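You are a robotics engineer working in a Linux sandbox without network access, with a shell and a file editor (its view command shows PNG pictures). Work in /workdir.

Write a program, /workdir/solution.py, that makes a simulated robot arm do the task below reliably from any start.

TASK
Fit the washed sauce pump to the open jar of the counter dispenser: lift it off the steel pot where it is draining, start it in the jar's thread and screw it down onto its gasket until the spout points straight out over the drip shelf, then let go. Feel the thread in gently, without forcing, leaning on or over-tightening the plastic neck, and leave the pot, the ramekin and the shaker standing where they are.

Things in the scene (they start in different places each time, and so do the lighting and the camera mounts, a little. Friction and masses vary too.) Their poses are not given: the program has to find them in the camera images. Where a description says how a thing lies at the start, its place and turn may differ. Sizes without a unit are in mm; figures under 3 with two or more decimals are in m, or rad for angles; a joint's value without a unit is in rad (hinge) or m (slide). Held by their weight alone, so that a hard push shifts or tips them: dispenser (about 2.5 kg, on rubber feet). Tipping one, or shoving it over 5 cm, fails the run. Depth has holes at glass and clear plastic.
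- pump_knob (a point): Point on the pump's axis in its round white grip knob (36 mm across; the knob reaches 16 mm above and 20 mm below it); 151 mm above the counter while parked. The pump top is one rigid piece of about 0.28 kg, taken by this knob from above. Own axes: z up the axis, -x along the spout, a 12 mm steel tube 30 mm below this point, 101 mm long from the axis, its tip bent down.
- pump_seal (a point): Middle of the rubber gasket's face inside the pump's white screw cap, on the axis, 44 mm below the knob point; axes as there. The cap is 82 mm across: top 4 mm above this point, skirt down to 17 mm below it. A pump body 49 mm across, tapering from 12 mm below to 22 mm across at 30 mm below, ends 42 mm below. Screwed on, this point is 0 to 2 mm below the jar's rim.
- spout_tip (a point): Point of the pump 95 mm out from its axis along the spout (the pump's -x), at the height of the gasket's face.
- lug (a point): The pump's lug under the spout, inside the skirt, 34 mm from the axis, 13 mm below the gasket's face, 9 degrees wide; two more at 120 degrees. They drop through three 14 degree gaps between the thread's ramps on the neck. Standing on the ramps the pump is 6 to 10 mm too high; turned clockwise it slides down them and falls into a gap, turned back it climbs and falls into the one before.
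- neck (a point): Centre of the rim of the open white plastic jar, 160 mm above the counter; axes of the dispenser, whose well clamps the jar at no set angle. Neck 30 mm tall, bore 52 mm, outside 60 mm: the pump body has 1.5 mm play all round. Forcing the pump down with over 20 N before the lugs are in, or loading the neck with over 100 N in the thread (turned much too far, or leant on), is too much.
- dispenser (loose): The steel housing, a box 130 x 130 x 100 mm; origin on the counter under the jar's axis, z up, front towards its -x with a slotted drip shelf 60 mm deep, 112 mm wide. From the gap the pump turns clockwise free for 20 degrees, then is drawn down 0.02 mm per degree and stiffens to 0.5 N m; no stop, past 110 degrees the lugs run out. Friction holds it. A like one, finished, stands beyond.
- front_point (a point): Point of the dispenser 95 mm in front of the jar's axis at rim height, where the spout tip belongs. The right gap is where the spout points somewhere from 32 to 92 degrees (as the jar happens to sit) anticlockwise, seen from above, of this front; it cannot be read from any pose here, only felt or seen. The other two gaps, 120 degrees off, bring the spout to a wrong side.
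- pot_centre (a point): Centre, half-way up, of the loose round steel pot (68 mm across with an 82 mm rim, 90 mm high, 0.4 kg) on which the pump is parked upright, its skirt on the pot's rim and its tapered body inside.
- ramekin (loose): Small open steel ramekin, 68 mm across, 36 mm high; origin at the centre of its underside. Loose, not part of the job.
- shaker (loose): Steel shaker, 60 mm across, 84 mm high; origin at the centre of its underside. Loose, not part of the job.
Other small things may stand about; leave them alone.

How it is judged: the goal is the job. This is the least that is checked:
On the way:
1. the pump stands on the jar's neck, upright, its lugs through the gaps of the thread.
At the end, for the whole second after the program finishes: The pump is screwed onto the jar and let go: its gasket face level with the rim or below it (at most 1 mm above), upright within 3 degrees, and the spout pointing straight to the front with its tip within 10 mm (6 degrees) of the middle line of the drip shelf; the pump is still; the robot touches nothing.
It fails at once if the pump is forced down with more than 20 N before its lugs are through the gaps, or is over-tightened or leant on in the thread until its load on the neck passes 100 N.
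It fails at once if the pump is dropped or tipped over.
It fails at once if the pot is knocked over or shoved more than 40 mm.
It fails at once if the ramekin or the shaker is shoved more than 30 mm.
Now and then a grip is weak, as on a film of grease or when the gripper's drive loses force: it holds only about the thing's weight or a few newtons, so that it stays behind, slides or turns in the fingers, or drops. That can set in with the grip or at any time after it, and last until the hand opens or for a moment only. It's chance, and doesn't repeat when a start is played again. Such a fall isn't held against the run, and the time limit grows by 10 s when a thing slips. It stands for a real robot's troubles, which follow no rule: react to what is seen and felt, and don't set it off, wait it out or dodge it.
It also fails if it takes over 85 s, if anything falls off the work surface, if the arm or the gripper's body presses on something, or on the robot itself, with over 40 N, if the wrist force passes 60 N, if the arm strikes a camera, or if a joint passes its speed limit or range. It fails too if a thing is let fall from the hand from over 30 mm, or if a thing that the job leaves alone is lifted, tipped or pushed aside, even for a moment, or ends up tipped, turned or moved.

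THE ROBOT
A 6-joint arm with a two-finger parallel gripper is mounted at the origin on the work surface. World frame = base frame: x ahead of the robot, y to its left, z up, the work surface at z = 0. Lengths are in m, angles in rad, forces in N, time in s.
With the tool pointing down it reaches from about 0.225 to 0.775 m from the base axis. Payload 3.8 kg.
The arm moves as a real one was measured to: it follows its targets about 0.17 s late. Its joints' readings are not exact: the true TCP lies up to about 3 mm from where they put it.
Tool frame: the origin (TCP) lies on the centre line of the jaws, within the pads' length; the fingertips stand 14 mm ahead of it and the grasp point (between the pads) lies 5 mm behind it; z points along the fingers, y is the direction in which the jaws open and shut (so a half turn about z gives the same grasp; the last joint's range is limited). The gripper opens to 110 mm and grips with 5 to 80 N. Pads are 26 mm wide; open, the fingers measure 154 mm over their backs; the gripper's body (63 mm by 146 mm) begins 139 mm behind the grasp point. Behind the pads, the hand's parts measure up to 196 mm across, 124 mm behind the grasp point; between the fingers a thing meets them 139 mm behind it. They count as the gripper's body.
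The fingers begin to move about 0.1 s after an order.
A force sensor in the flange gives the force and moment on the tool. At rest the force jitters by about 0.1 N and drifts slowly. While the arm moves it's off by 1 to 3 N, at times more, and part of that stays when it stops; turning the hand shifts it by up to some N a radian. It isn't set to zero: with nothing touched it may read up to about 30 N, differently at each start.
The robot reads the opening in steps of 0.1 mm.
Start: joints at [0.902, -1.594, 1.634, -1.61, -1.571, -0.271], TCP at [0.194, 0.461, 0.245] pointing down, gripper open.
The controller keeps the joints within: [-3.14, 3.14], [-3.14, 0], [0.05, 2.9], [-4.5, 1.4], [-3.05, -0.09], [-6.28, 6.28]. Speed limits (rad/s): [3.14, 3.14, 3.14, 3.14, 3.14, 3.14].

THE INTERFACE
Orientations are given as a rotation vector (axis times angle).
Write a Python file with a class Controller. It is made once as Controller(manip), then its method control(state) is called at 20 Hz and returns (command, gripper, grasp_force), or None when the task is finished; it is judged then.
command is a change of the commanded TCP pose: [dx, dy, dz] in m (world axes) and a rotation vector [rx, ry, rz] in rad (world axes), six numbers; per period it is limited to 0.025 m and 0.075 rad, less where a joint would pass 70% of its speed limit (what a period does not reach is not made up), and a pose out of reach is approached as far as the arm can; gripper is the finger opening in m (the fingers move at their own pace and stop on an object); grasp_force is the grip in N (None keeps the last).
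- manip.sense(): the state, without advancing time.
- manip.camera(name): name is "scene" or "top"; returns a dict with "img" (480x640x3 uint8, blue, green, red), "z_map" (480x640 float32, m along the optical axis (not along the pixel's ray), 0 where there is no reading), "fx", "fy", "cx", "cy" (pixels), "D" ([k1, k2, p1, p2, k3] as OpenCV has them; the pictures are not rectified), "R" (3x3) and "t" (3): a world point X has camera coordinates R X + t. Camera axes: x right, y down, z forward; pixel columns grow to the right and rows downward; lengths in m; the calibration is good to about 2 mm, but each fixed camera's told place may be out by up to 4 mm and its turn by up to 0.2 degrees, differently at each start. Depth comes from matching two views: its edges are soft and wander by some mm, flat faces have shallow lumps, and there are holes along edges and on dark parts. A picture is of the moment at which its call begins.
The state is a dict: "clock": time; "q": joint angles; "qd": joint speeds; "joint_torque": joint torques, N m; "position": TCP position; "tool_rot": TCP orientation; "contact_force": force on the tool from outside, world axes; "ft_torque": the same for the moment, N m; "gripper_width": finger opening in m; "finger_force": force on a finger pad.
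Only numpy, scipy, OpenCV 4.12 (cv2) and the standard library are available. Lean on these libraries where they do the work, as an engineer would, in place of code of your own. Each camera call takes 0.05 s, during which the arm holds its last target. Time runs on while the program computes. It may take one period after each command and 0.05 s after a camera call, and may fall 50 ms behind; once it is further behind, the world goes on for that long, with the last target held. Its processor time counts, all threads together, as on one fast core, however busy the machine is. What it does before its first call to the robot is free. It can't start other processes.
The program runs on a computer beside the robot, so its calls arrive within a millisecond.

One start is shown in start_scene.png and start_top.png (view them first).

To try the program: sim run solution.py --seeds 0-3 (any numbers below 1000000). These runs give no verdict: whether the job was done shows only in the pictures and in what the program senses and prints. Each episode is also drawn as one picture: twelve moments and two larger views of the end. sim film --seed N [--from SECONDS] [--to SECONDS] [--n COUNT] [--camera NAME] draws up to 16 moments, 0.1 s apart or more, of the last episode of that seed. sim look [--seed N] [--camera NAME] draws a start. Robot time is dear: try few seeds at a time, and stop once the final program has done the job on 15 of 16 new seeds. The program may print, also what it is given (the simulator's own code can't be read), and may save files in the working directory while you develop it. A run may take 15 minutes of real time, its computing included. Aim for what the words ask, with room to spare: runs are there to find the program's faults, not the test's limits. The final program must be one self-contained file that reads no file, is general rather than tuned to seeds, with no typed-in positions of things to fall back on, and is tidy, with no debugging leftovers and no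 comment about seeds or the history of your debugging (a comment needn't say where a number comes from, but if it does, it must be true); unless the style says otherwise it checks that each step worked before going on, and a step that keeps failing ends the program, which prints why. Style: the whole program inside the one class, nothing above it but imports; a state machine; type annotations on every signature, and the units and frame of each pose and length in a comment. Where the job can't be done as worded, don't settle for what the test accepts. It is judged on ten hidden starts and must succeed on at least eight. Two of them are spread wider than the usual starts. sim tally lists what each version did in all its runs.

View /workdir/start_scene.png

View /workdir/start_top.png

```bash
cd /workdir; ls -la; sim --help; sim run --help; nproc; python3 -c "import cv2, scipy, numpy; print(cv2.__version__, scipy.__version__, numpy.__version__)"; python3 -c "import matplotlib"
```

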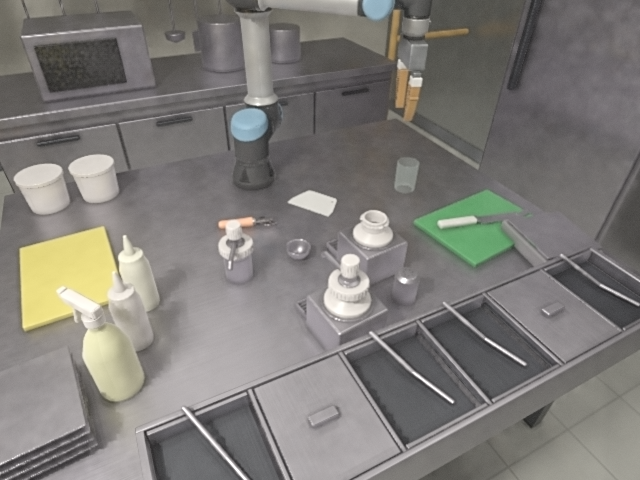

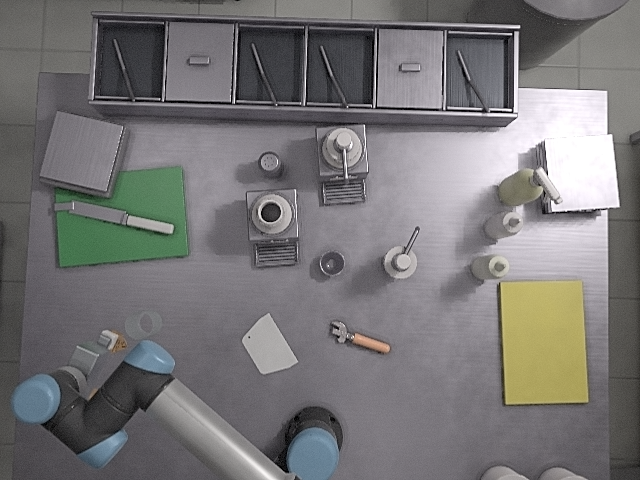

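```text
total 852
drwxr-xr-x  3 agent agent   4096 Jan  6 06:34 .
drwxr-xr-x 23 root  root    4096 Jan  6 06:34 ..
drwxr-xr-x  2 agent agent   4096 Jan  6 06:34 pics
-rw-r--r--  1 agent agent 406454 Jan  1  1970 start_scene.png
-rw-r--r--  1 agent agent 447055 Jan  1  1970 start_top.png
usage: sim [-h] {run,look,film,tally} ...

positional arguments:
  {run,look,film,tally}

options:
  -h, --help            show this help message and exit
usage: sim run [-h] [--seeds SEEDS] [--film] program

positional arguments:
  program

options:
  -h, --help     show this help message and exit
  --seeds SEEDS
  --film
4
4.12.0 1.16.1 2.3.5
Traceback (most recent call last):
  File "<string>", line 1, in <module>
    import matplotlib
ModuleNotFoundError: No module named 'matplotlib'
```

```bash
cd /workdir; mkdir -p dev data; cat > dev/cap.py <<'E'
import numpy as np, pickle, time
class Controller:
    def __init__(self, manip):
        self.m=manip
    def control(self, s):
        d={'state':s,'top':[self.m.camera('top') for _ in range(4)],'scene':[self.m.camera('scene') for _ in range(4)]}
        import os
        n=len(os.listdir('/workdir/data'))
        pickle.dump(d,open(f'/workdir/data/c{n}.pkl','wb'))
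        print(n,s)
        return None
E
sim look --help; sim film --help; sim run dev/cap.py --seeds 0; ls data pics
```

```text
usage: sim look [-h] [--seed SEED] [--camera CAMERA]

options:
  -h, --help       show this help message and exit
  --seed SEED
  --camera CAMERA
usage: sim film [-h] [--seed SEED] [--from START] [--to STOP] [--n N]
                [--camera CAMERA]

options:
  -h, --help       show this help message and exit
  --seed SEED
  --from START
  --to STOP
  --n N
  --camera CAMERA
seed 0: ran (1.7 s)
  peaks (forces smoothed over 0.04 s; joint_speed as a share of its limit): {'wrist_N': 0.02, 'joint_speed': 0.0}
  printed:
    0 {'clock': 0.0, 'q': array([ 0.901668, -1.59432 ,  1.63386 , -1.610292, -1.5708  , -0.27138 ]), 'qd': array([ 0.00072962, -0.00044547, -0.00112824, -0.00065432, -0.00067372,
            0.00011209]), 'joint_torque': array([ 6.07926391e-03, -2.34583826e+01, -2.45849090e+01, -2.83487018e+00,
           -3.99193773e-03,  2.74036936e-03]), 'position': array([0.19368519, 0.46093353, 0.24508234]), 'tool_rot': array([ 1.73875245e+00, -2.61650276e+00,  2.70668962e-05]), 'contact_force': array([ 2.72511455,  4.47796185, -7.45212346]), 'ft_torque': array([ 0.19694733, -0.03673368,  0.05095491]), 'finger_force': 0.0, 'gripper_width': 0.1105}
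1 run
data:
c0.pkl

pics:
```

```bash
cd /workdir; sim run dev/cap.py --seeds 1-7 | grep -E "^seed|^    [0-9] " | cut -c1-60; ls data pics; cat > dev/v.py <<'E'
import pickle,numpy as np,cv2
np.set_printoptions(precision=4,suppress=True)
T=[];S=[]
for i in range(8):
    d=pickle.load(open(f'data/c{i}.pkl','rb'))
    if i<2:
      for n in('top','scene'):
        c=d[n][0]; print(n,{k:v for k,v in c.items() if k not in('img','z_map')}, -c['R'].T@c['t'])
    T.append(d['top'][0]['img']);S.append(d['scene'][0]['img'])
cv2.imwrite('dev/t.png',np.vstack([np.hstack([t[80:400,140:540] for t in T[:4]]),np.hstack([t[80:400,140:540] for t in T[4:]])]))
cv2.imwrite('dev/s.png',np.vstack([np.hstack([t[120:400,140:540] for t in S[:4]]),np.hstack([t[120:400,140:540] for t in S[4:]])]))
E
python3 dev/v.py
```

View /workdir/dev/t.png

View /workdir/dev/s.png

```text
seed 1: ran (1.7 s)
    3 {'clock': 0.0, 'q': array([ 0.901704, -1.594284,  1.63
seed 2: ran (1.7 s)
    2 {'clock': 0.0, 'q': array([ 0.901752, -1.594284,  1.63
seed 3: ran (1.7 s)
    1 {'clock': 0.0, 'q': array([ 0.901716, -1.594284,  1.63
seed 4: ran (1.7 s)
    4 {'clock': 0.0, 'q': array([ 0.901716, -1.594284,  1.63
seed 5: ran (1.7 s)
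    5 {'clock': 0.0, 'q': array([ 0.901728, -1.59432 ,  1.63
seed 6: ran (1.7 s)
    6 {'clock': 0.0, 'q': array([ 0.901668, -1.59432 ,  1.63
seed 7: ran (1.7 s)
    7 {'clock': 0.0, 'q': array([ 0.90168 , -1.594284,  1.63
data:
c0.pkl
c1.pkl
c2.pkl
c3.pkl
c4.pkl
c5.pkl
c6.pkl
c7.pkl

pics:
top {'fx': 625.1559787676462, 'fy': 625.1559787676462, 'cx': 328.49767769632825, 'cy': 233.86458932596764, 'D': array([0.0044, 0.    , 0.    , 0.    , 0.    ]), 'R': array([[-0.0059, -1.    ,  0.0012],
       [-0.9961,  0.0058, -0.0878],
       [ 0.0878, -0.0017, -0.9961]]), 't': array([-0.03  ,  0.5339,  1.6199])} [ 0.3894 -0.0303  1.6605]
scene {'fx': 432.61409760210796, 'fy': 432.61409760210796, 'cx': 318.1153339070501, 'cy': 238.93762643730042, 'D': array([-0.0195,  0.    ,  0.    ,  0.    ,  0.    ]), 'R': array([[ 0.4638,  0.8859,  0.0033],
       [ 0.5649, -0.2929, -0.7714],
       [-0.6824,  0.3596, -0.6363]]), 't': array([-0.2227, -0.2117,  1.5285])} [ 1.266  -0.4145  0.81  ]
top {'fx': 625.1559787676462, 'fy': 625.1559787676462, 'cx': 328.49767769632825, 'cy': 233.86458932596764, 'D': array([0.0044, 0.    , 0.    , 0.    , 0.    ]), 'R': array([[ 0.0233, -0.9997, -0.0061],
       [-0.9973, -0.0228, -0.0693],
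       [ 0.0691,  0.0077, -0.9976]]), 't': array([-0.0184,  0.5127,  1.6562])} [ 0.3973 -0.0195  1.6876]
scene {'fx': 432.61409760210796, 'fy': 432.61409760210796, 'cx': 318.1153339070501, 'cy': 238.93762643730042, 'D': array([-0.0195,  0.    ,  0.    ,  0.    ,  0.    ]), 'R': array([[ 0.4639,  0.8859, -0.0051],
       [ 0.5582, -0.2968, -0.7749],
       [-0.6879,  0.3567, -0.6321]]), 't': array([-0.2147, -0.2243,  1.5405])} [ 1.2845 -0.4258  0.7989]
```

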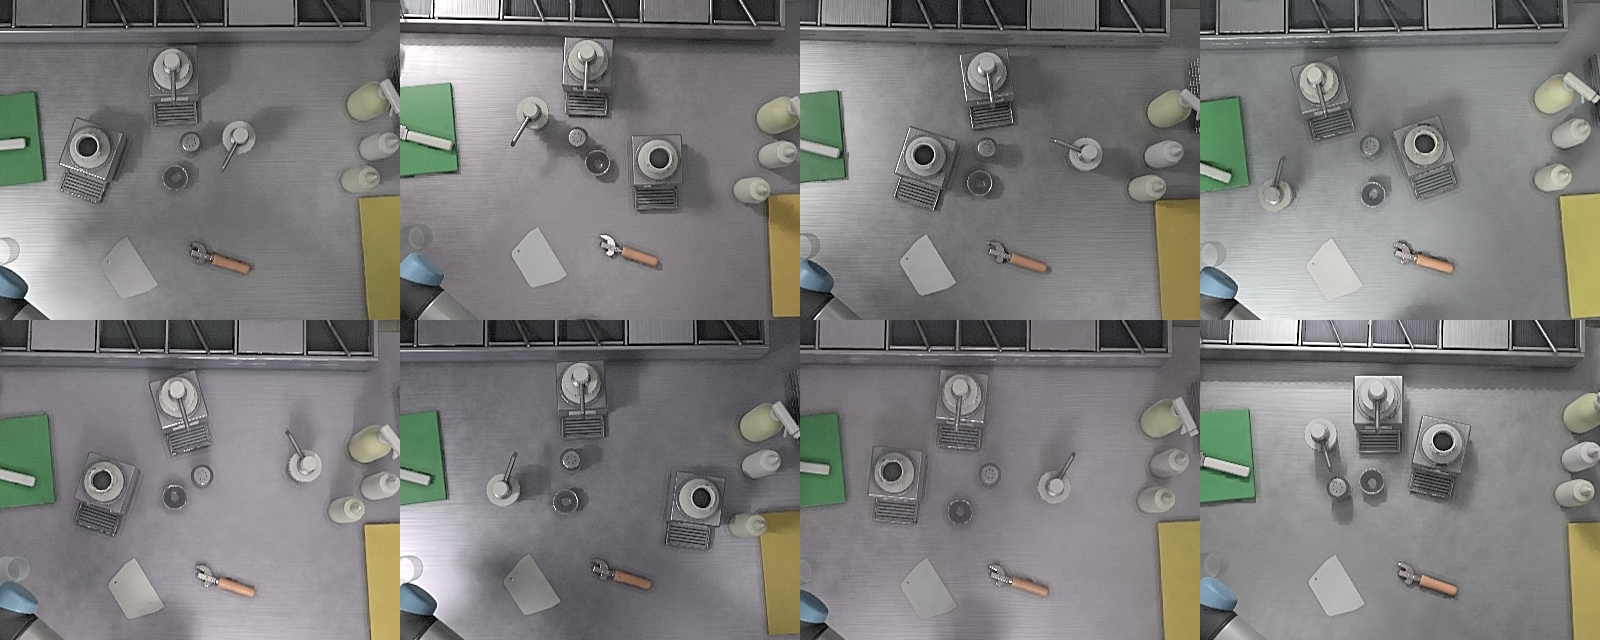

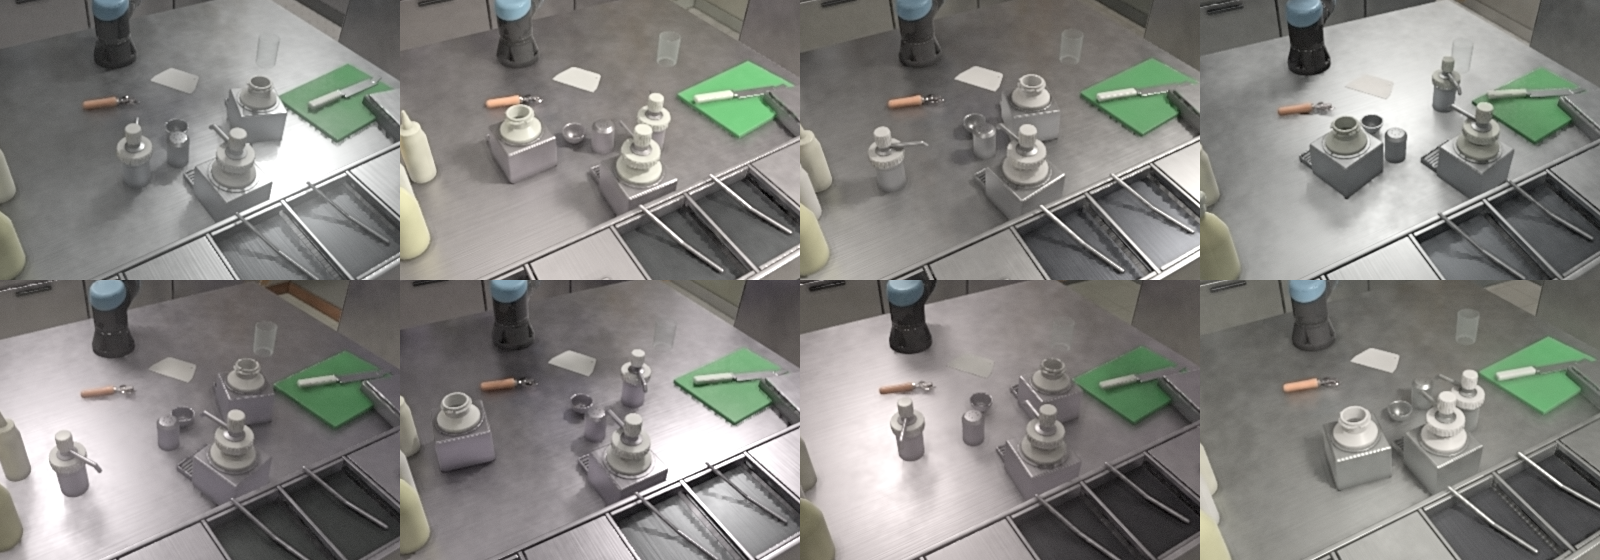

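```bash
cd /workdir; cat > dev/u.py <<'E'
import pickle,numpy as np,cv2
np.set_printoptions(precision=4,suppress=True,linewidth=200)
def load(i): return pickle.load(open(f'/workdir/data/c{i}.pkl','rb'))
def cloud(c,z=None):
    z=c['z_map'] if z is None else z
    K=np.array([[c['fx'],0,c['cx']],[0,c['fy'],c['cy']],[0,0,1]])
    u,v=np.meshgrid(np.arange(640.),np.arange(480.))
    n=cv2.undistortPoints(np.stack([u,v],-1).reshape(-1,1,2),K,c['D']).reshape(480,640,2)
    P=np.dstack([n*z[...,None],z])
    W=(P-c['t'])@c['R']; W[z==0]=np.nan
    return W
def col(h,lo=-0.01,hi=0.24):
    a=cv2.applyColorMap((np.clip((np.nan_to_num(h)-lo)/(hi-lo),0,1)*255).astype(np.uint8),cv2.COLORMAP_TURBO); a[np.isnan(h)]=0; return a
E
cat > dev/v.py <<'E'
from u import *
d=load(0)
rows=[]
for n,sl in(('top',np.s_[110:300,180:420]),('scene',np.s_[170:360,220:460])):
    c=d[n][0]; W=cloud(c)
    rows.append(np.hstack([cv2.resize(a[sl],None,fx=4,fy=4,interpolation=cv2.INTER_NEAREST) for a in (c['img'],col(W[...,2]))]))
    Z=np.array([k['z_map'][sl] for k in d[n]]); ok=(Z>0).all(0)
    print(n,np.median(Z.std(0)[ok]), np.array([k['img'][sl] for k in d[n]]).std(0).mean(), (Z>0).mean(), ok.mean())
cv2.imwrite('dev/t.png',np.vstack(rows))
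for i in range(8):
  d=load(i)
  for n in('top','scene'):
    W=cloud(d[n][0]); m=(abs(W[...,2])<0.015)&(W[...,0]>0.25)&(W[...,0]<0.7)&(abs(W[...,1])<0.35)
    P=W[m]; A=np.c_[P[:,0]-.5,P[:,1],np.ones(len(P))]; k=np.linalg.lstsq(A,P[:,2],rcond=None)[0]; print(i,n,k,np.std(A@k-P[:,2]))
E
python3 dev/v.py
```

View /workdir/dev/t.png

```text
top 0.003298203 2.2554301371158036 0.9845285087719299 0.958640350877193
scene 0.0018991295 0.9715776743563008 0.9716995614035088 0.9458114035087719
0 top [ 0.0021  0.0038 -0.0008] 0.004929552129984253
0 scene [-0.0042  0.0039  0.0084] 0.001999396412539768
1 top [ 0.0017 -0.0038  0.002 ] 0.004777096620193333
1 scene [ 0.0004 -0.0004 -0.0001] 0.002981084024687574
2 top [ 0.0037 -0.0005  0.0033] 0.00466914515196649
2 scene [-0.0022  0.005  -0.0001] 0.0030432190860356966
3 top [0.0001 0.0049 0.    ] 0.004922813342924533
3 scene [ 0.0022  0.0065 -0.001 ] 0.0033414032066533673
4 top [ 0.0005  0.0015 -0.0018] 0.005049780617483969
4 scene [-0.0043  0.0023  0.0054] 0.0022632074103714735
5 top [ 0.0001 -0.0002  0.0026] 0.0046243063906410515
5 scene [-0.0031  0.0002  0.0006] 0.002806771081950134
6 top [ 0.0019 -0.0032  0.0007] 0.004864510330259343
6 scene [0.0008 0.0017 0.0008] 0.0028406264637720717
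7 top [ 0.0039 -0.0024  0.0019] 0.004747465071785933
7 scene [-0.0021  0.0014  0.0049] 0.0023064940859946043
```

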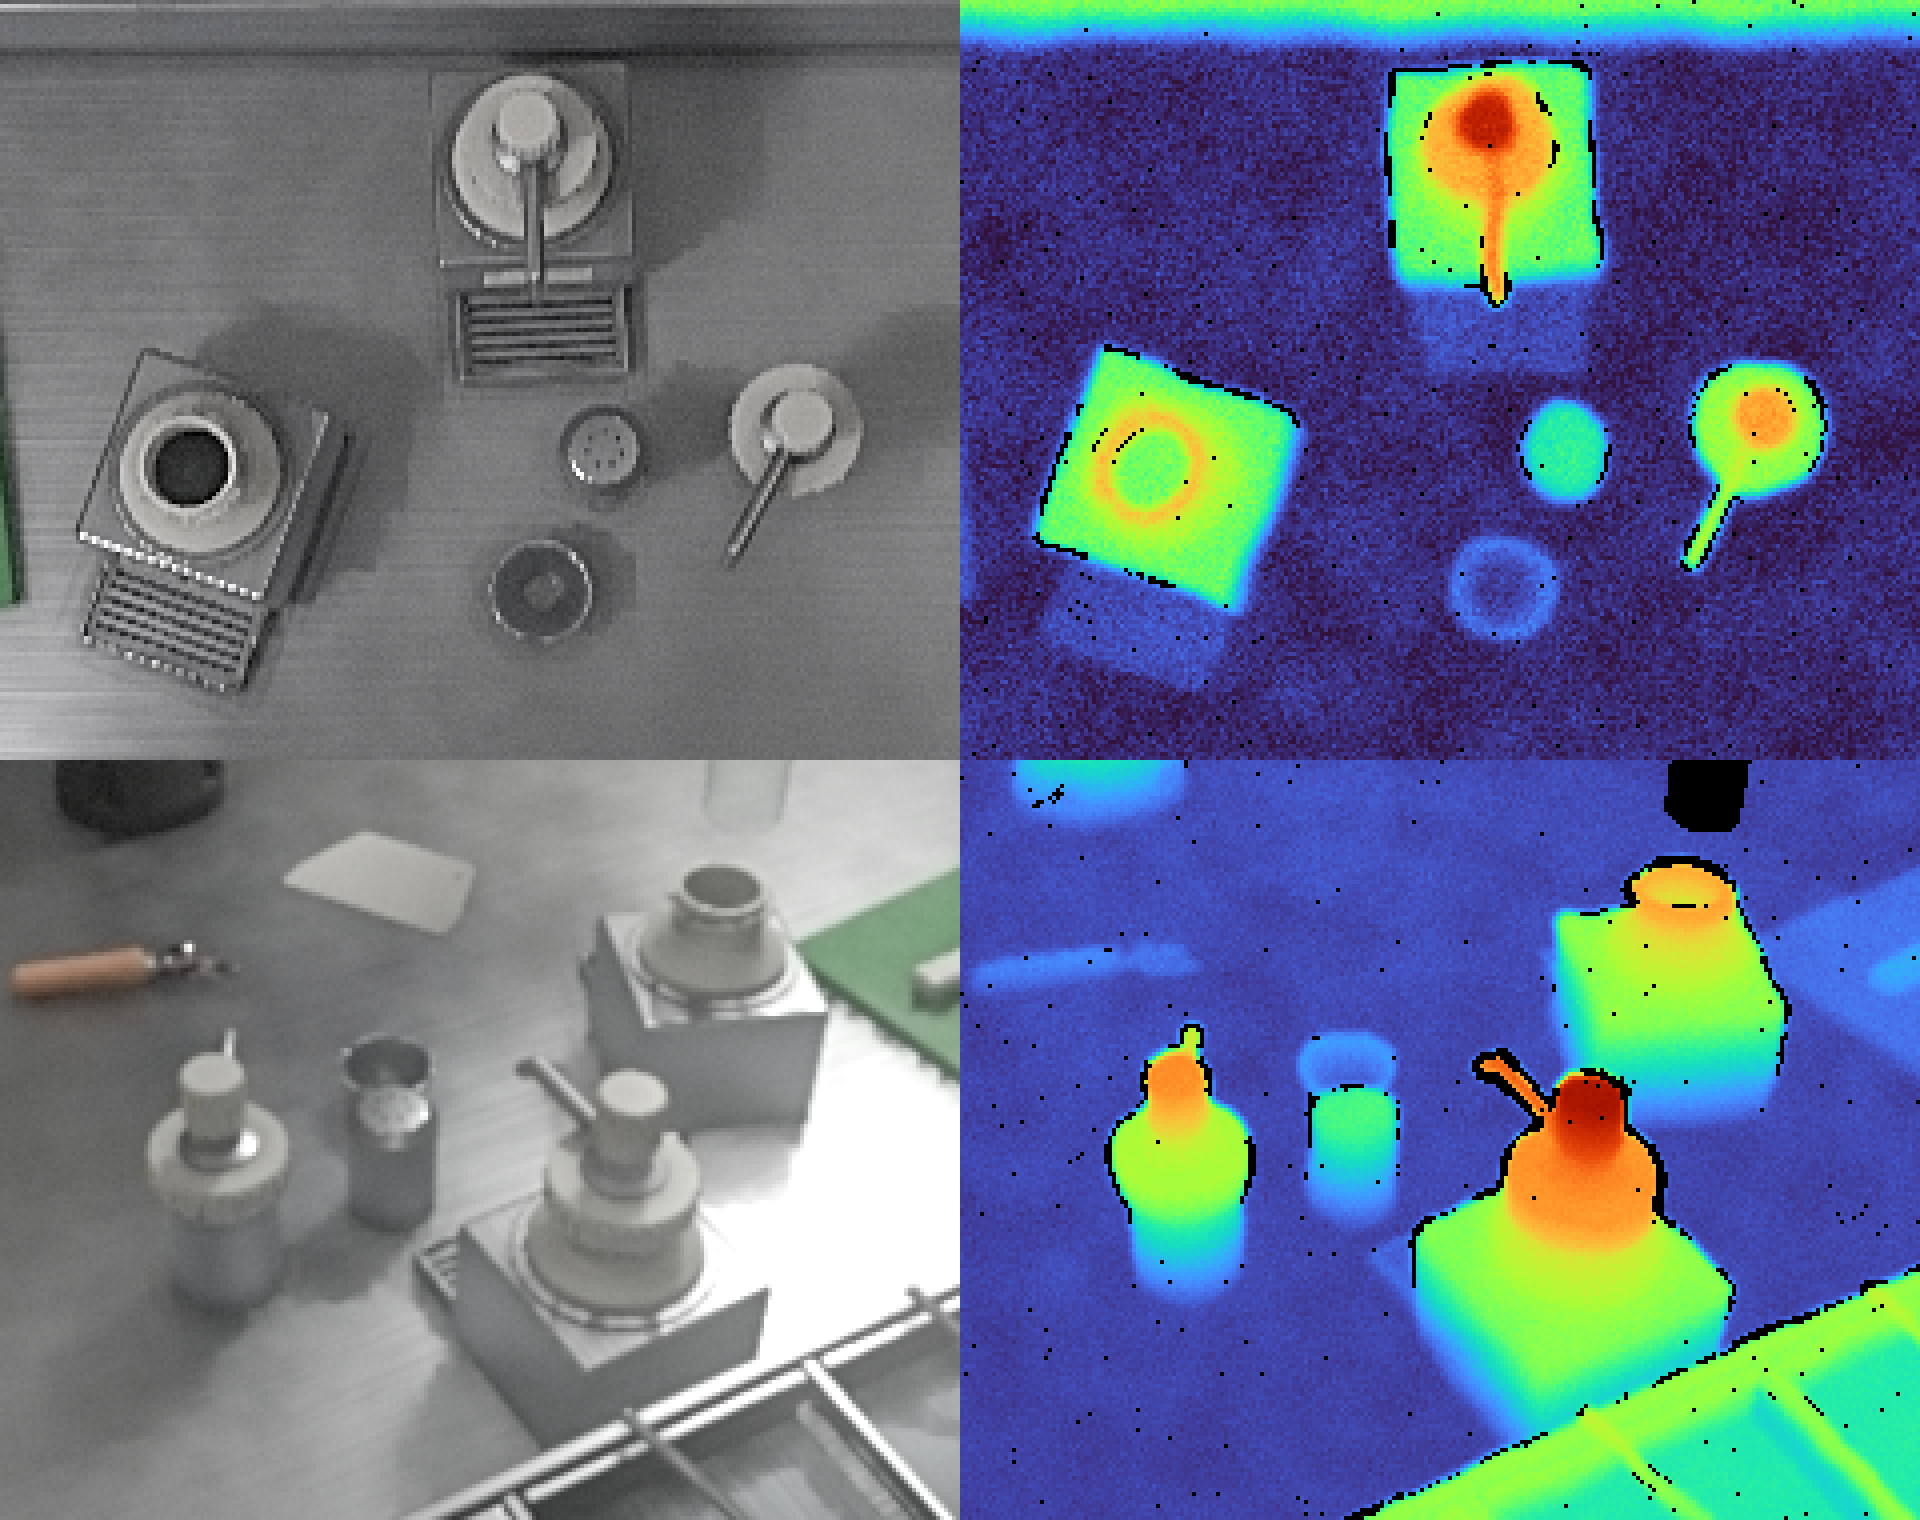

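```bash
cd /workdir; cat >> dev/u.py <<'E'
def avg(fr):
    c=dict(fr[0]); Z=np.array([f['z_map'] for f in fr]); n=(Z>0).sum(0)
    c['z_map']=np.where(n>=len(fr)/2,Z.sum(0)/np.maximum(n,1),0); c['img']=np.mean([f['img'] for f in fr],0).astype(np.float32); return c
def proj(c,P):
    Q=P@c['R'].T+c['t']; n=Q[...,:2]/Q[...,2:]; r=(n*n).sum(-1,keepdims=True)
    return n*(1+c['D'][0]*r)*[c['fx'],c['fy']]+[c['cx'],c['cy']]
def ortho(c,x,y,z,half=0.13,res=0.0006):
    g=np.arange(half,-half,-res); X,Y=np.meshgrid(x+g,y+g,indexing='ij')
    uv=proj(c,np.dstack([X,Y,np.full_like(X,z)])).astype(np.float32)
    return np.clip(cv2.remap(c['img'],uv[...,0],uv[...,1],cv2.INTER_CUBIC),0,255).astype(np.uint8)
def find(P,bands):
    res=.003; ij=((P[:,:2]-[.1,-.65])/res).astype(int); sh=(270,434)
    ok=(ij>=0).all(1)&(ij<sh).all(1); ij=ij[ok]; z=P[ok,2]; f=ij[:,0]*sh[1]+ij[:,1]
    cnt=lambda w: np.bincount(f,w,sh[0]*sh[1]).reshape(sh).astype(np.float32)
    A=cnt(None); g=np.arange(-24,25)*res; r=np.hypot(*np.meshgrid(g,g)); sc=1
    for r0,r1,z0,z1 in bands:
        k=((r>=r0)&(r<r1)).astype(np.float32)
        sc=sc*cv2.filter2D(cnt((z>z0)&(z<z1)),-1,k)/(cv2.filter2D(A,-1,k)+3)
    sc=cv2.GaussianBlur(sc,(0,0),1); i=np.unravel_index(sc.argmax(),sh); xy=(np.array(i)+.5)*res+[.1,-.65]
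    s=sc.max(); sc[max(i[0]-12,0):i[0]+12,max(i[1]-12,0):i[1]+12]=0
    return xy,s,sc.max()
E
cat > dev/v.py <<'E'
from u import *
A=[];B=[]
for i in range(8):
    d=load(i); c=avg(d['top']); W=cloud(c); P=W[np.isfinite(W[...,2])]
    p=find(P,[(0,.015,.15,.185),(.025,.038,.095,.13),(.05,.065,-.02,.09)])
    j=find(P,[(0,.018,.0,.135),(.024,.033,.135,.175),(.05,.062,.085,.12)])
    print(i,p,j)
    A.append(ortho(c,*p[0],.115,.12)); B.append(ortho(c,j[0][0]-.02,j[0][1],.10,.12))
    if i<3:
      for xy in(p[0],j[0]):
        r=np.hypot(*(P[:,:2]-xy).T); print([int(1000*np.median(P[(r>a)&(r<a+.004),2])) for a in np.arange(0,.072,.004)])
cv2.imwrite('dev/t.png',np.vstack([np.hstack(A[:4]),np.hstack(A[4:]),np.hstack(B[:4]),np.hstack(B[4:])]))
E
python3 dev/v.py
```

View /workdir/dev/t.png

```text
0 (array([ 0.5725, -0.1595]), np.float32(0.78194517), np.float32(0.22458911)) (array([0.5455, 0.2155]), np.float32(0.6424), np.float32(0.12602088))
[167, 167, 166, 163, 150, 124, 114, 110, 108, 95, 55, 4, 1, 0, 0, -1, -2, -1]
[100, 99, 100, 101, 101, 116, 141, 146, 138, 125, 118, 113, 108, 103, 100, 98, 96, 76]
1 (array([0.6115, 0.1405]), np.float32(0.77128), np.float32(0.18560086)) (array([ 0.4975, -0.1835]), np.float32(0.71036845), np.float32(0.112350024))
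[168, 167, 166, 165, 152, 128, 117, 114, 113, 99, 77, 5, 4, 4, 4, 4, 2, 2]
[105, 105, 105, 105, 106, 119, 144, 149, 144, 130, 121, 116, 110, 106, 104, 101, 95, 79]
2 (array([ 0.5365, -0.2855]), np.float32(0.7538116), np.float32(0.17971158)) (array([0.5245, 0.1315]), np.float32(0.6585038), np.float32(0.114519104))
[170, 170, 169, 165, 154, 135, 120, 116, 113, 104, 61, 9, 5, 3, 3, 3, 3, 2]
[104, 104, 104, 104, 105, 112, 138, 150, 148, 136, 125, 119, 113, 108, 105, 102, 99, 87]
3 (array([0.4285, 0.2755]), np.float32(0.73956203), np.float32(0.22789453)) (array([ 0.5485, -0.1085]), np.float32(0.64458436), np.float32(0.09550237))
4 (array([ 0.5605, -0.3155]), np.float32(0.70243776), np.float32(0.21433611)) (array([0.5095, 0.2035]), np.float32(0.5982422), np.float32(0.10961134))
5 (array([0.4795, 0.1915]), np.float32(0.8237108), np.float32(0.19669887)) (array([ 0.4525, -0.3065]), np.float32(0.656685), np.float32(0.114446975))
6 (array([ 0.5035, -0.2015]), np.float32(0.77624136), np.float32(0.20742987)) (array([0.5335, 0.2035]), np.float32(0.6663307), np.float32(0.1287227))
7 (array([0.6235, 0.1675]), np.float32(0.6453142), np.float32(0.17887951)) (array([ 0.6085, -0.1415]), np.float32(0.7299434), np.float32(0.12388662))
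```

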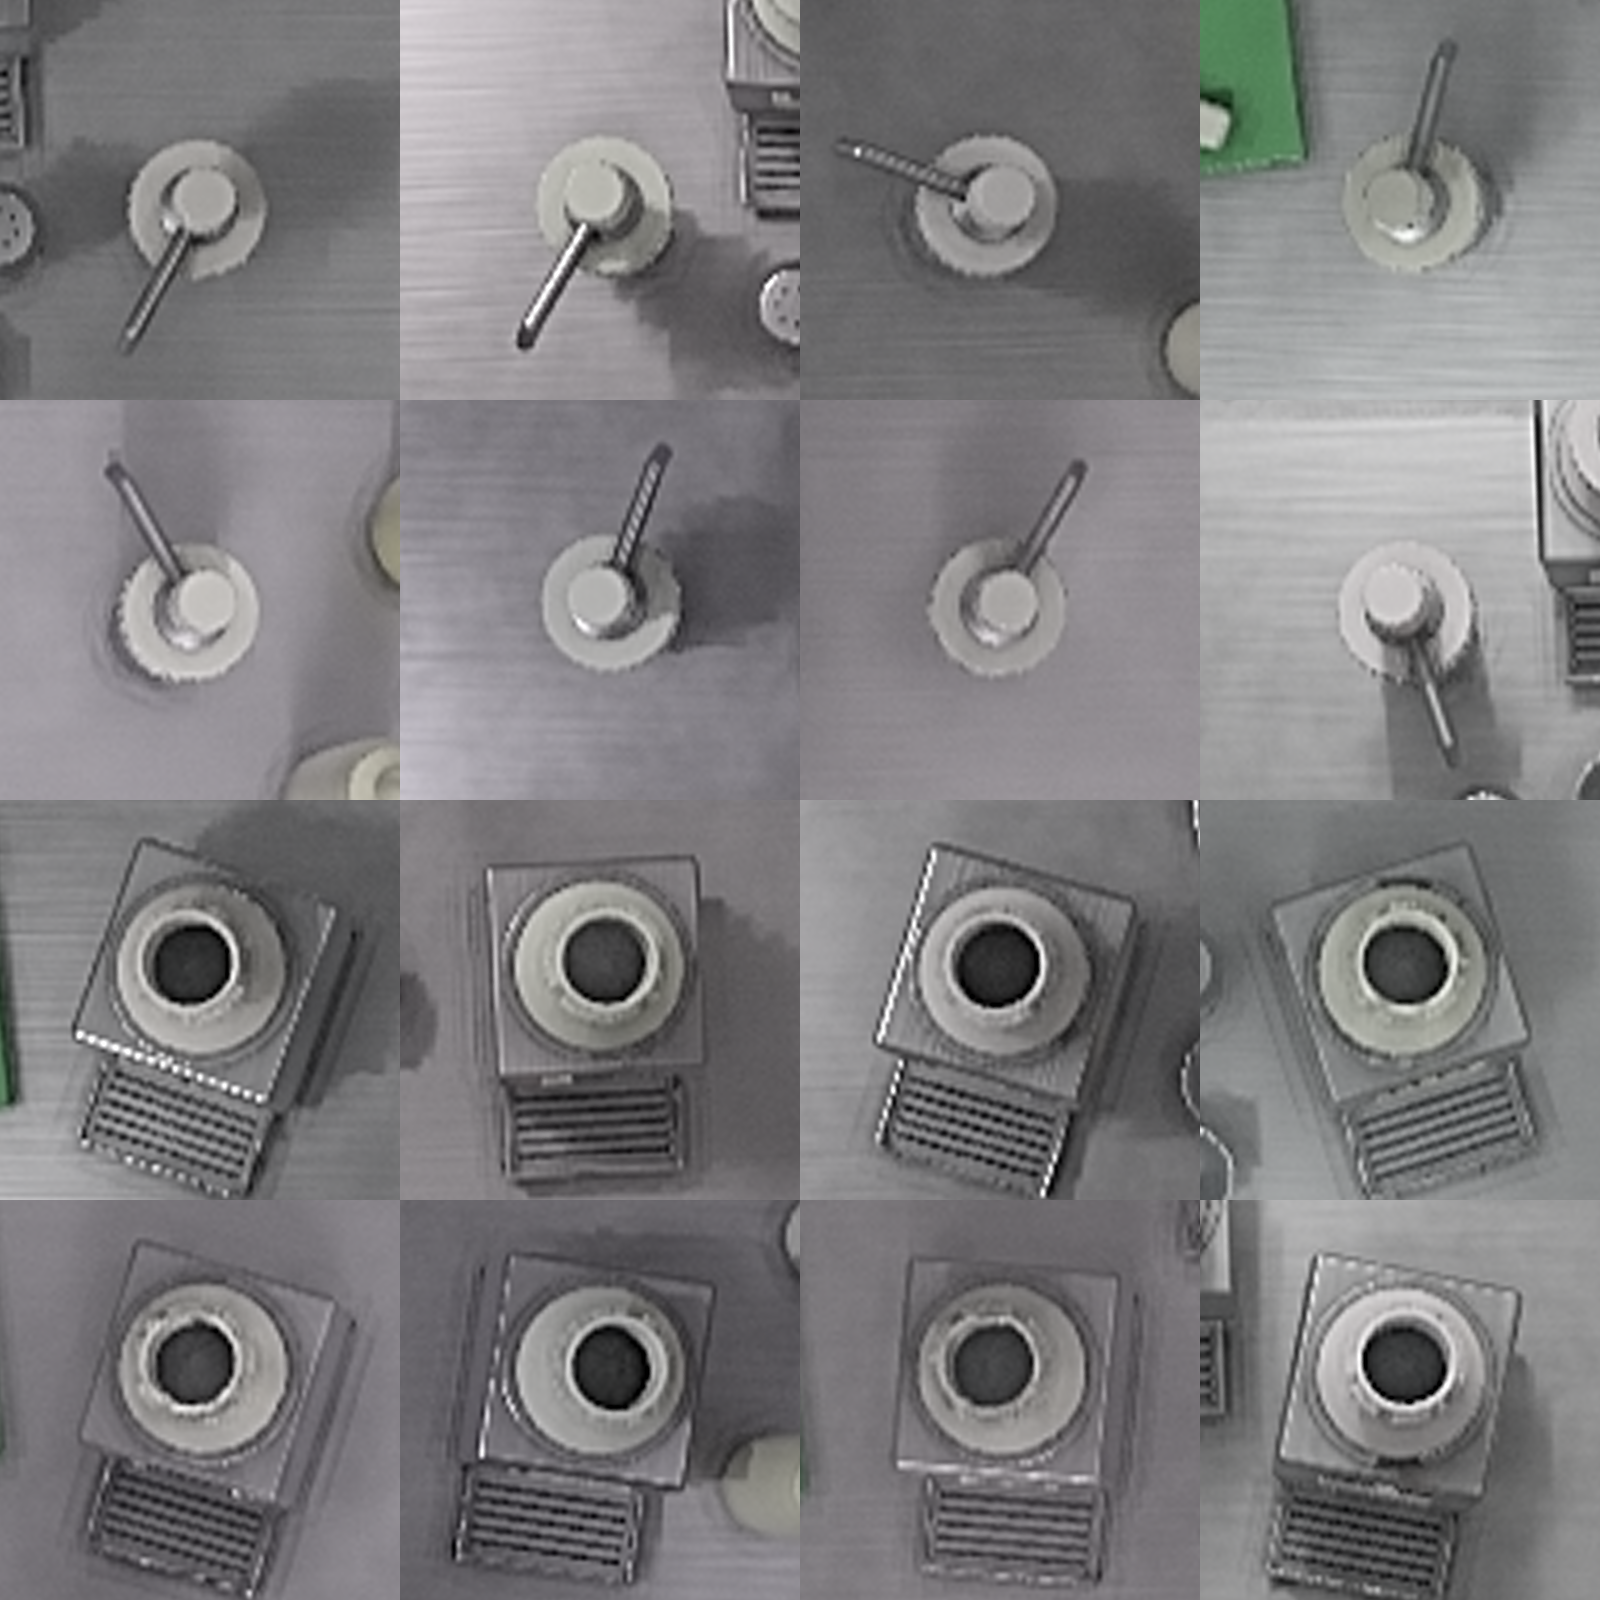

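```bash
cd /workdir; cat >> dev/u.py <<'E'
from scipy import ndimage, optimize
def samp(c,P):
    uv=proj(c,P); return ndimage.map_coordinates(c['gray'],[uv[...,1],uv[...,0]],order=3,prefilter=False,mode='nearest')
def prep(fr):
    c=avg(fr); c['gray']=ndimage.spline_filter(c['img'].mean(2)); W=cloud(c); P=W[np.isfinite(W[...,2])]
    m=(abs(P[:,2])<0.02)&(P[:,0]>0.25)&(P[:,0]<0.7)&(abs(P[:,1])<0.35); P[:,2]-=np.median(P[m,2]); c['P']=P; return c
def ring(c,xy,r,z):
    a=np.linspace(0,2*np.pi,72,endpoint=False); n=np.c_[np.cos(a),np.sin(a),0*a]
    C=np.concatenate([xy,np.full(xy.shape[:-1]+(1,),z)],-1)[...,None,:]
    return samp(c,C+(r-.0012)*n)-samp(c,C+(r+.0012)*n)
def centre(c,xy,rings):
    for span in(.006,.001):
        g=np.linspace(-span,span,11); G=xy+np.stack(np.meshgrid(g,g),-1).reshape(-1,2)
        s=sum(np.tanh(sg*ring(c,G,r,z)/30).mean(-1) for r,z,sg in rings); xy=G[s.argmax()]
    return xy,round(s.max(),2)
def strip(c,xy,z,yaw,u,v):
    e=np.stack([np.cos(yaw),np.sin(yaw),0*yaw],-1)[:,None,None]; f=np.stack([-np.sin(yaw),np.cos(yaw),0*yaw],-1)[:,None,None]
    return samp(c,np.r_[xy,z]+u[:,None,None]*e+v[None,:,None]*f)
E
cat > dev/v.py <<'E'
from u import *
A=[];B=[]
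for i in range(8):
    d=load(i); c=prep(d['top']); P=c['P']; s=prep(d['scene'])
    p=find(P,[(0,.015,.15,.185),(.025,.038,.095,.13),(.05,.065,-.02,.09)])[0]
    j=find(P,[(0,.018,.0,.135),(.024,.033,.135,.175),(.05,.062,.085,.12)])[0]
    p1=centre(c,p,[(.041,.111,1)]); p2=centre(c,p,[(.0175,.167,1)]); j1=centre(c,j,[(.026,.16,-1)]); j2=centre(c,j,[(.051,.104,1)])
    pp=centre(c,p,[(.041,.111,1),(.0175,.167,1)])[0]; jj=centre(c,j,[(.026,.16,-1),(.051,.104,1)])[0]
    print(i,'pump',(p-pp)*1e3,(p1[0]-pp)*1e3,p1[1],(p2[0]-pp)*1e3,p2[1],'jar',(j-jj)*1e3,(j1[0]-jj)*1e3,j1[1],(j2[0]-jj)*1e3,j2[1])
    out=[]
    for k in (c,s):
      Q=k['P']; 
      if k is s:
        t=Q[(np.hypot(*(Q[:,:2]-pp).T)<.035)&(Q[:,2]>.160)]; pp=t[:,:2].mean(0); out.append((pp-p)*1e3)
      D=Q[:,:2]-pp; r=np.hypot(*D.T); m=(r>.055)&(r<.10)&(Q[:,2]>.1)&(Q[:,2]<.14); a=np.arctan2(D[m,1],D[m,0])
      g=np.radians(np.arange(360)); a0=g[np.exp((np.cos(a[:,None]-g)-1)/.08**2).sum(0).argmax()]
      out+= [round(np.degrees(a0),1),m.sum()]
      if k is c:
        yy=a0+np.radians(np.arange(-7,7,.25)); S=strip(c,pp,.121,yy,np.arange(.03,.088,.002),np.array([-.0075,-.0045,.0045,.0075]))
        sc=np.tanh((S[...,0]-S[...,1])/30).mean(1)+np.tanh((S[...,3]-S[...,2])/30).mean(1); sp=yy[sc.argmax()]; out+=[round(np.degrees(sp),1),round(sc.max(),2)]
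        o=ortho(c,*pp,.121,.12); cv2.line(o,(200,200),(int(200-195*np.sin(sp)),int(200-195*np.cos(sp))),(0,0,255)); A.append(o)
    print('   spout',out)
    D=P[:,:2]-jj; r=np.hypot(*D.T); m=(r>.07)&(r<.095)&(abs(P[:,2]-.1)<.012); y0=np.angle(-np.exp(4j*np.arctan2(D[m,1],D[m,0])).sum())/4
    yy=y0+np.pi+np.radians(np.arange(-8,8,.2))
    S=strip(c,jj,.015,yy,np.arange(.075,.122,.001),np.arange(-.042,.0421,.002)); e1=(np.diff(S.mean(2),axis=1)**2).sum(1)
    e2=sum((np.diff(strip(c,jj,.1,yy+k*np.pi/2,np.arange(.061,.070,.001),np.arange(-.06,.0601,.002)).mean(2),axis=1)**2).sum(1) for k in range(4))
    print('   yaw',np.degrees([y0+np.pi,yy[e1.argmax()],yy[e2.argmax()]]), 'maxh', P[(P[:,0]>.35)&(P[:,0]<.75)&(P[:,1]<-.36)&(P[:,1]>-.6),2].max())
cv2.imwrite('dev/t.png',np.vstack([np.hstack(A[:4]),np.hstack(A[4:])]))
E
python3 dev/v.py
```

View /workdir/dev/t.png

```text
0 pump [ 5.6 -1.8] [0.8 0. ] 0.77 [-0.6  0. ] 0.79 jar [2. 1.] [-1.2 -0.8] 0.98 [0.4 0. ] 0.87
   spout [np.float64(154.0), np.int64(45), np.float64(152.0), np.float64(1.81), array([-4.4276, -1.0082]), np.float64(152.0), np.int64(20)]
   yaw [160.1538 160.5538 160.5538] maxh 0.24081370299003932
1 pump [2.  1.6] [0. 0.] 0.47 [ 0.  -0.2] 0.64 jar [-0.6 -1.8] [-0.4  1.8] 0.96 [ 0.  -0.4] 0.89
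   spout [np.float64(148.0), np.int64(48), np.float64(149.2), np.float64(1.87), array([ 1.187, -2.737]), np.float64(151.0), np.int64(15)]
   yaw [182.3661 183.1661 183.3661] maxh 0.24046850448982907
2 pump [ 2.6 -7. ] [-0.2  0. ] 0.76 [0. 0.] 0.62 jar [3.  1.8] [-0.8 -0.4] 0.99 [0.4 0.2] 0.83
   spout [np.float64(66.0), np.int64(40), np.float64(67.2), np.float64(0.71), array([-4.7623,  8.2986]), np.float64(74.0), np.int64(78)]
   yaw [161.9413 163.5413 163.5413] maxh 0.2401109610832774
3 pump [2.2 7. ] [1.2 1.2] 0.43 [1.2 4.6] 0.17 jar [2.8 0.6] [-1.  -0.2] 0.9 [ 0.4 -0.2] 0.81
   spout [np.float64(349.0), np.int64(46), np.float64(348.0), np.float64(1.5), array([  9.819 , -14.5033]), np.float64(347.0), np.int64(33)]
   yaw [197.4049 197.8049 198.0049] maxh 0.2381257568922708
4 pump [ 6.6 -5.8] [0. 0.] 0.74 [0. 0.] 0.66 jar [1.4 2.6] [-0.2 -1.2] 0.83 [0.2 0.4] 0.88
   spout [np.float64(26.0), np.int64(41), np.float64(27.8), np.float64(1.67), array([3.005, 5.295]), np.float64(31.0), np.int64(74)]
   yaw [162.7698 162.9698 162.7698] maxh 0.23961598487794492
5 pump [1.4 4.8] [ 0.8 -1. ] 0.67 [-1.2  0.4] 0.64 jar [ 2.4 -1.6] [-0.2  0.8] 0.93 [ 0.2 -0.6] 0.86
   spout [np.float64(343.0), np.int64(41), np.float64(340.8), np.float64(1.9), array([  2.0076, -10.7747]), np.float64(344.0), np.int64(53)]
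   yaw [170.667 171.267 171.067] maxh 0.2381633255520373
6 pump [ 3.6 -1. ] [-0.6  0. ] 0.57 [0.4 0. ] 0.77 jar [2.4 1.6] [-1.  -0.8] 0.86 [0.4 0.2] 0.83
   spout [np.float64(331.0), np.int64(48), np.float64(330.0), np.float64(1.68), array([2.573 , 2.1583]), np.float64(330.0), np.int64(73)]
   yaw [175.2645 175.2645 175.0645] maxh 0.23854910072953797
7 pump [5.2 2.6] [0.  0.2] 0.56 [ 0.  -0.2] 0.6 jar [ 4.2 -0.2] [-1.  1.] 0.99 [-0.  -0.2] 0.82
   spout [np.float64(199.0), np.int64(49), np.float64(198.2), np.float64(0.95), array([ 2.2735, -4.3609]), np.float64(192.0), np.int64(61)]
   yaw [168.9669 168.9669 168.9669] maxh 0.2403988314267429
```

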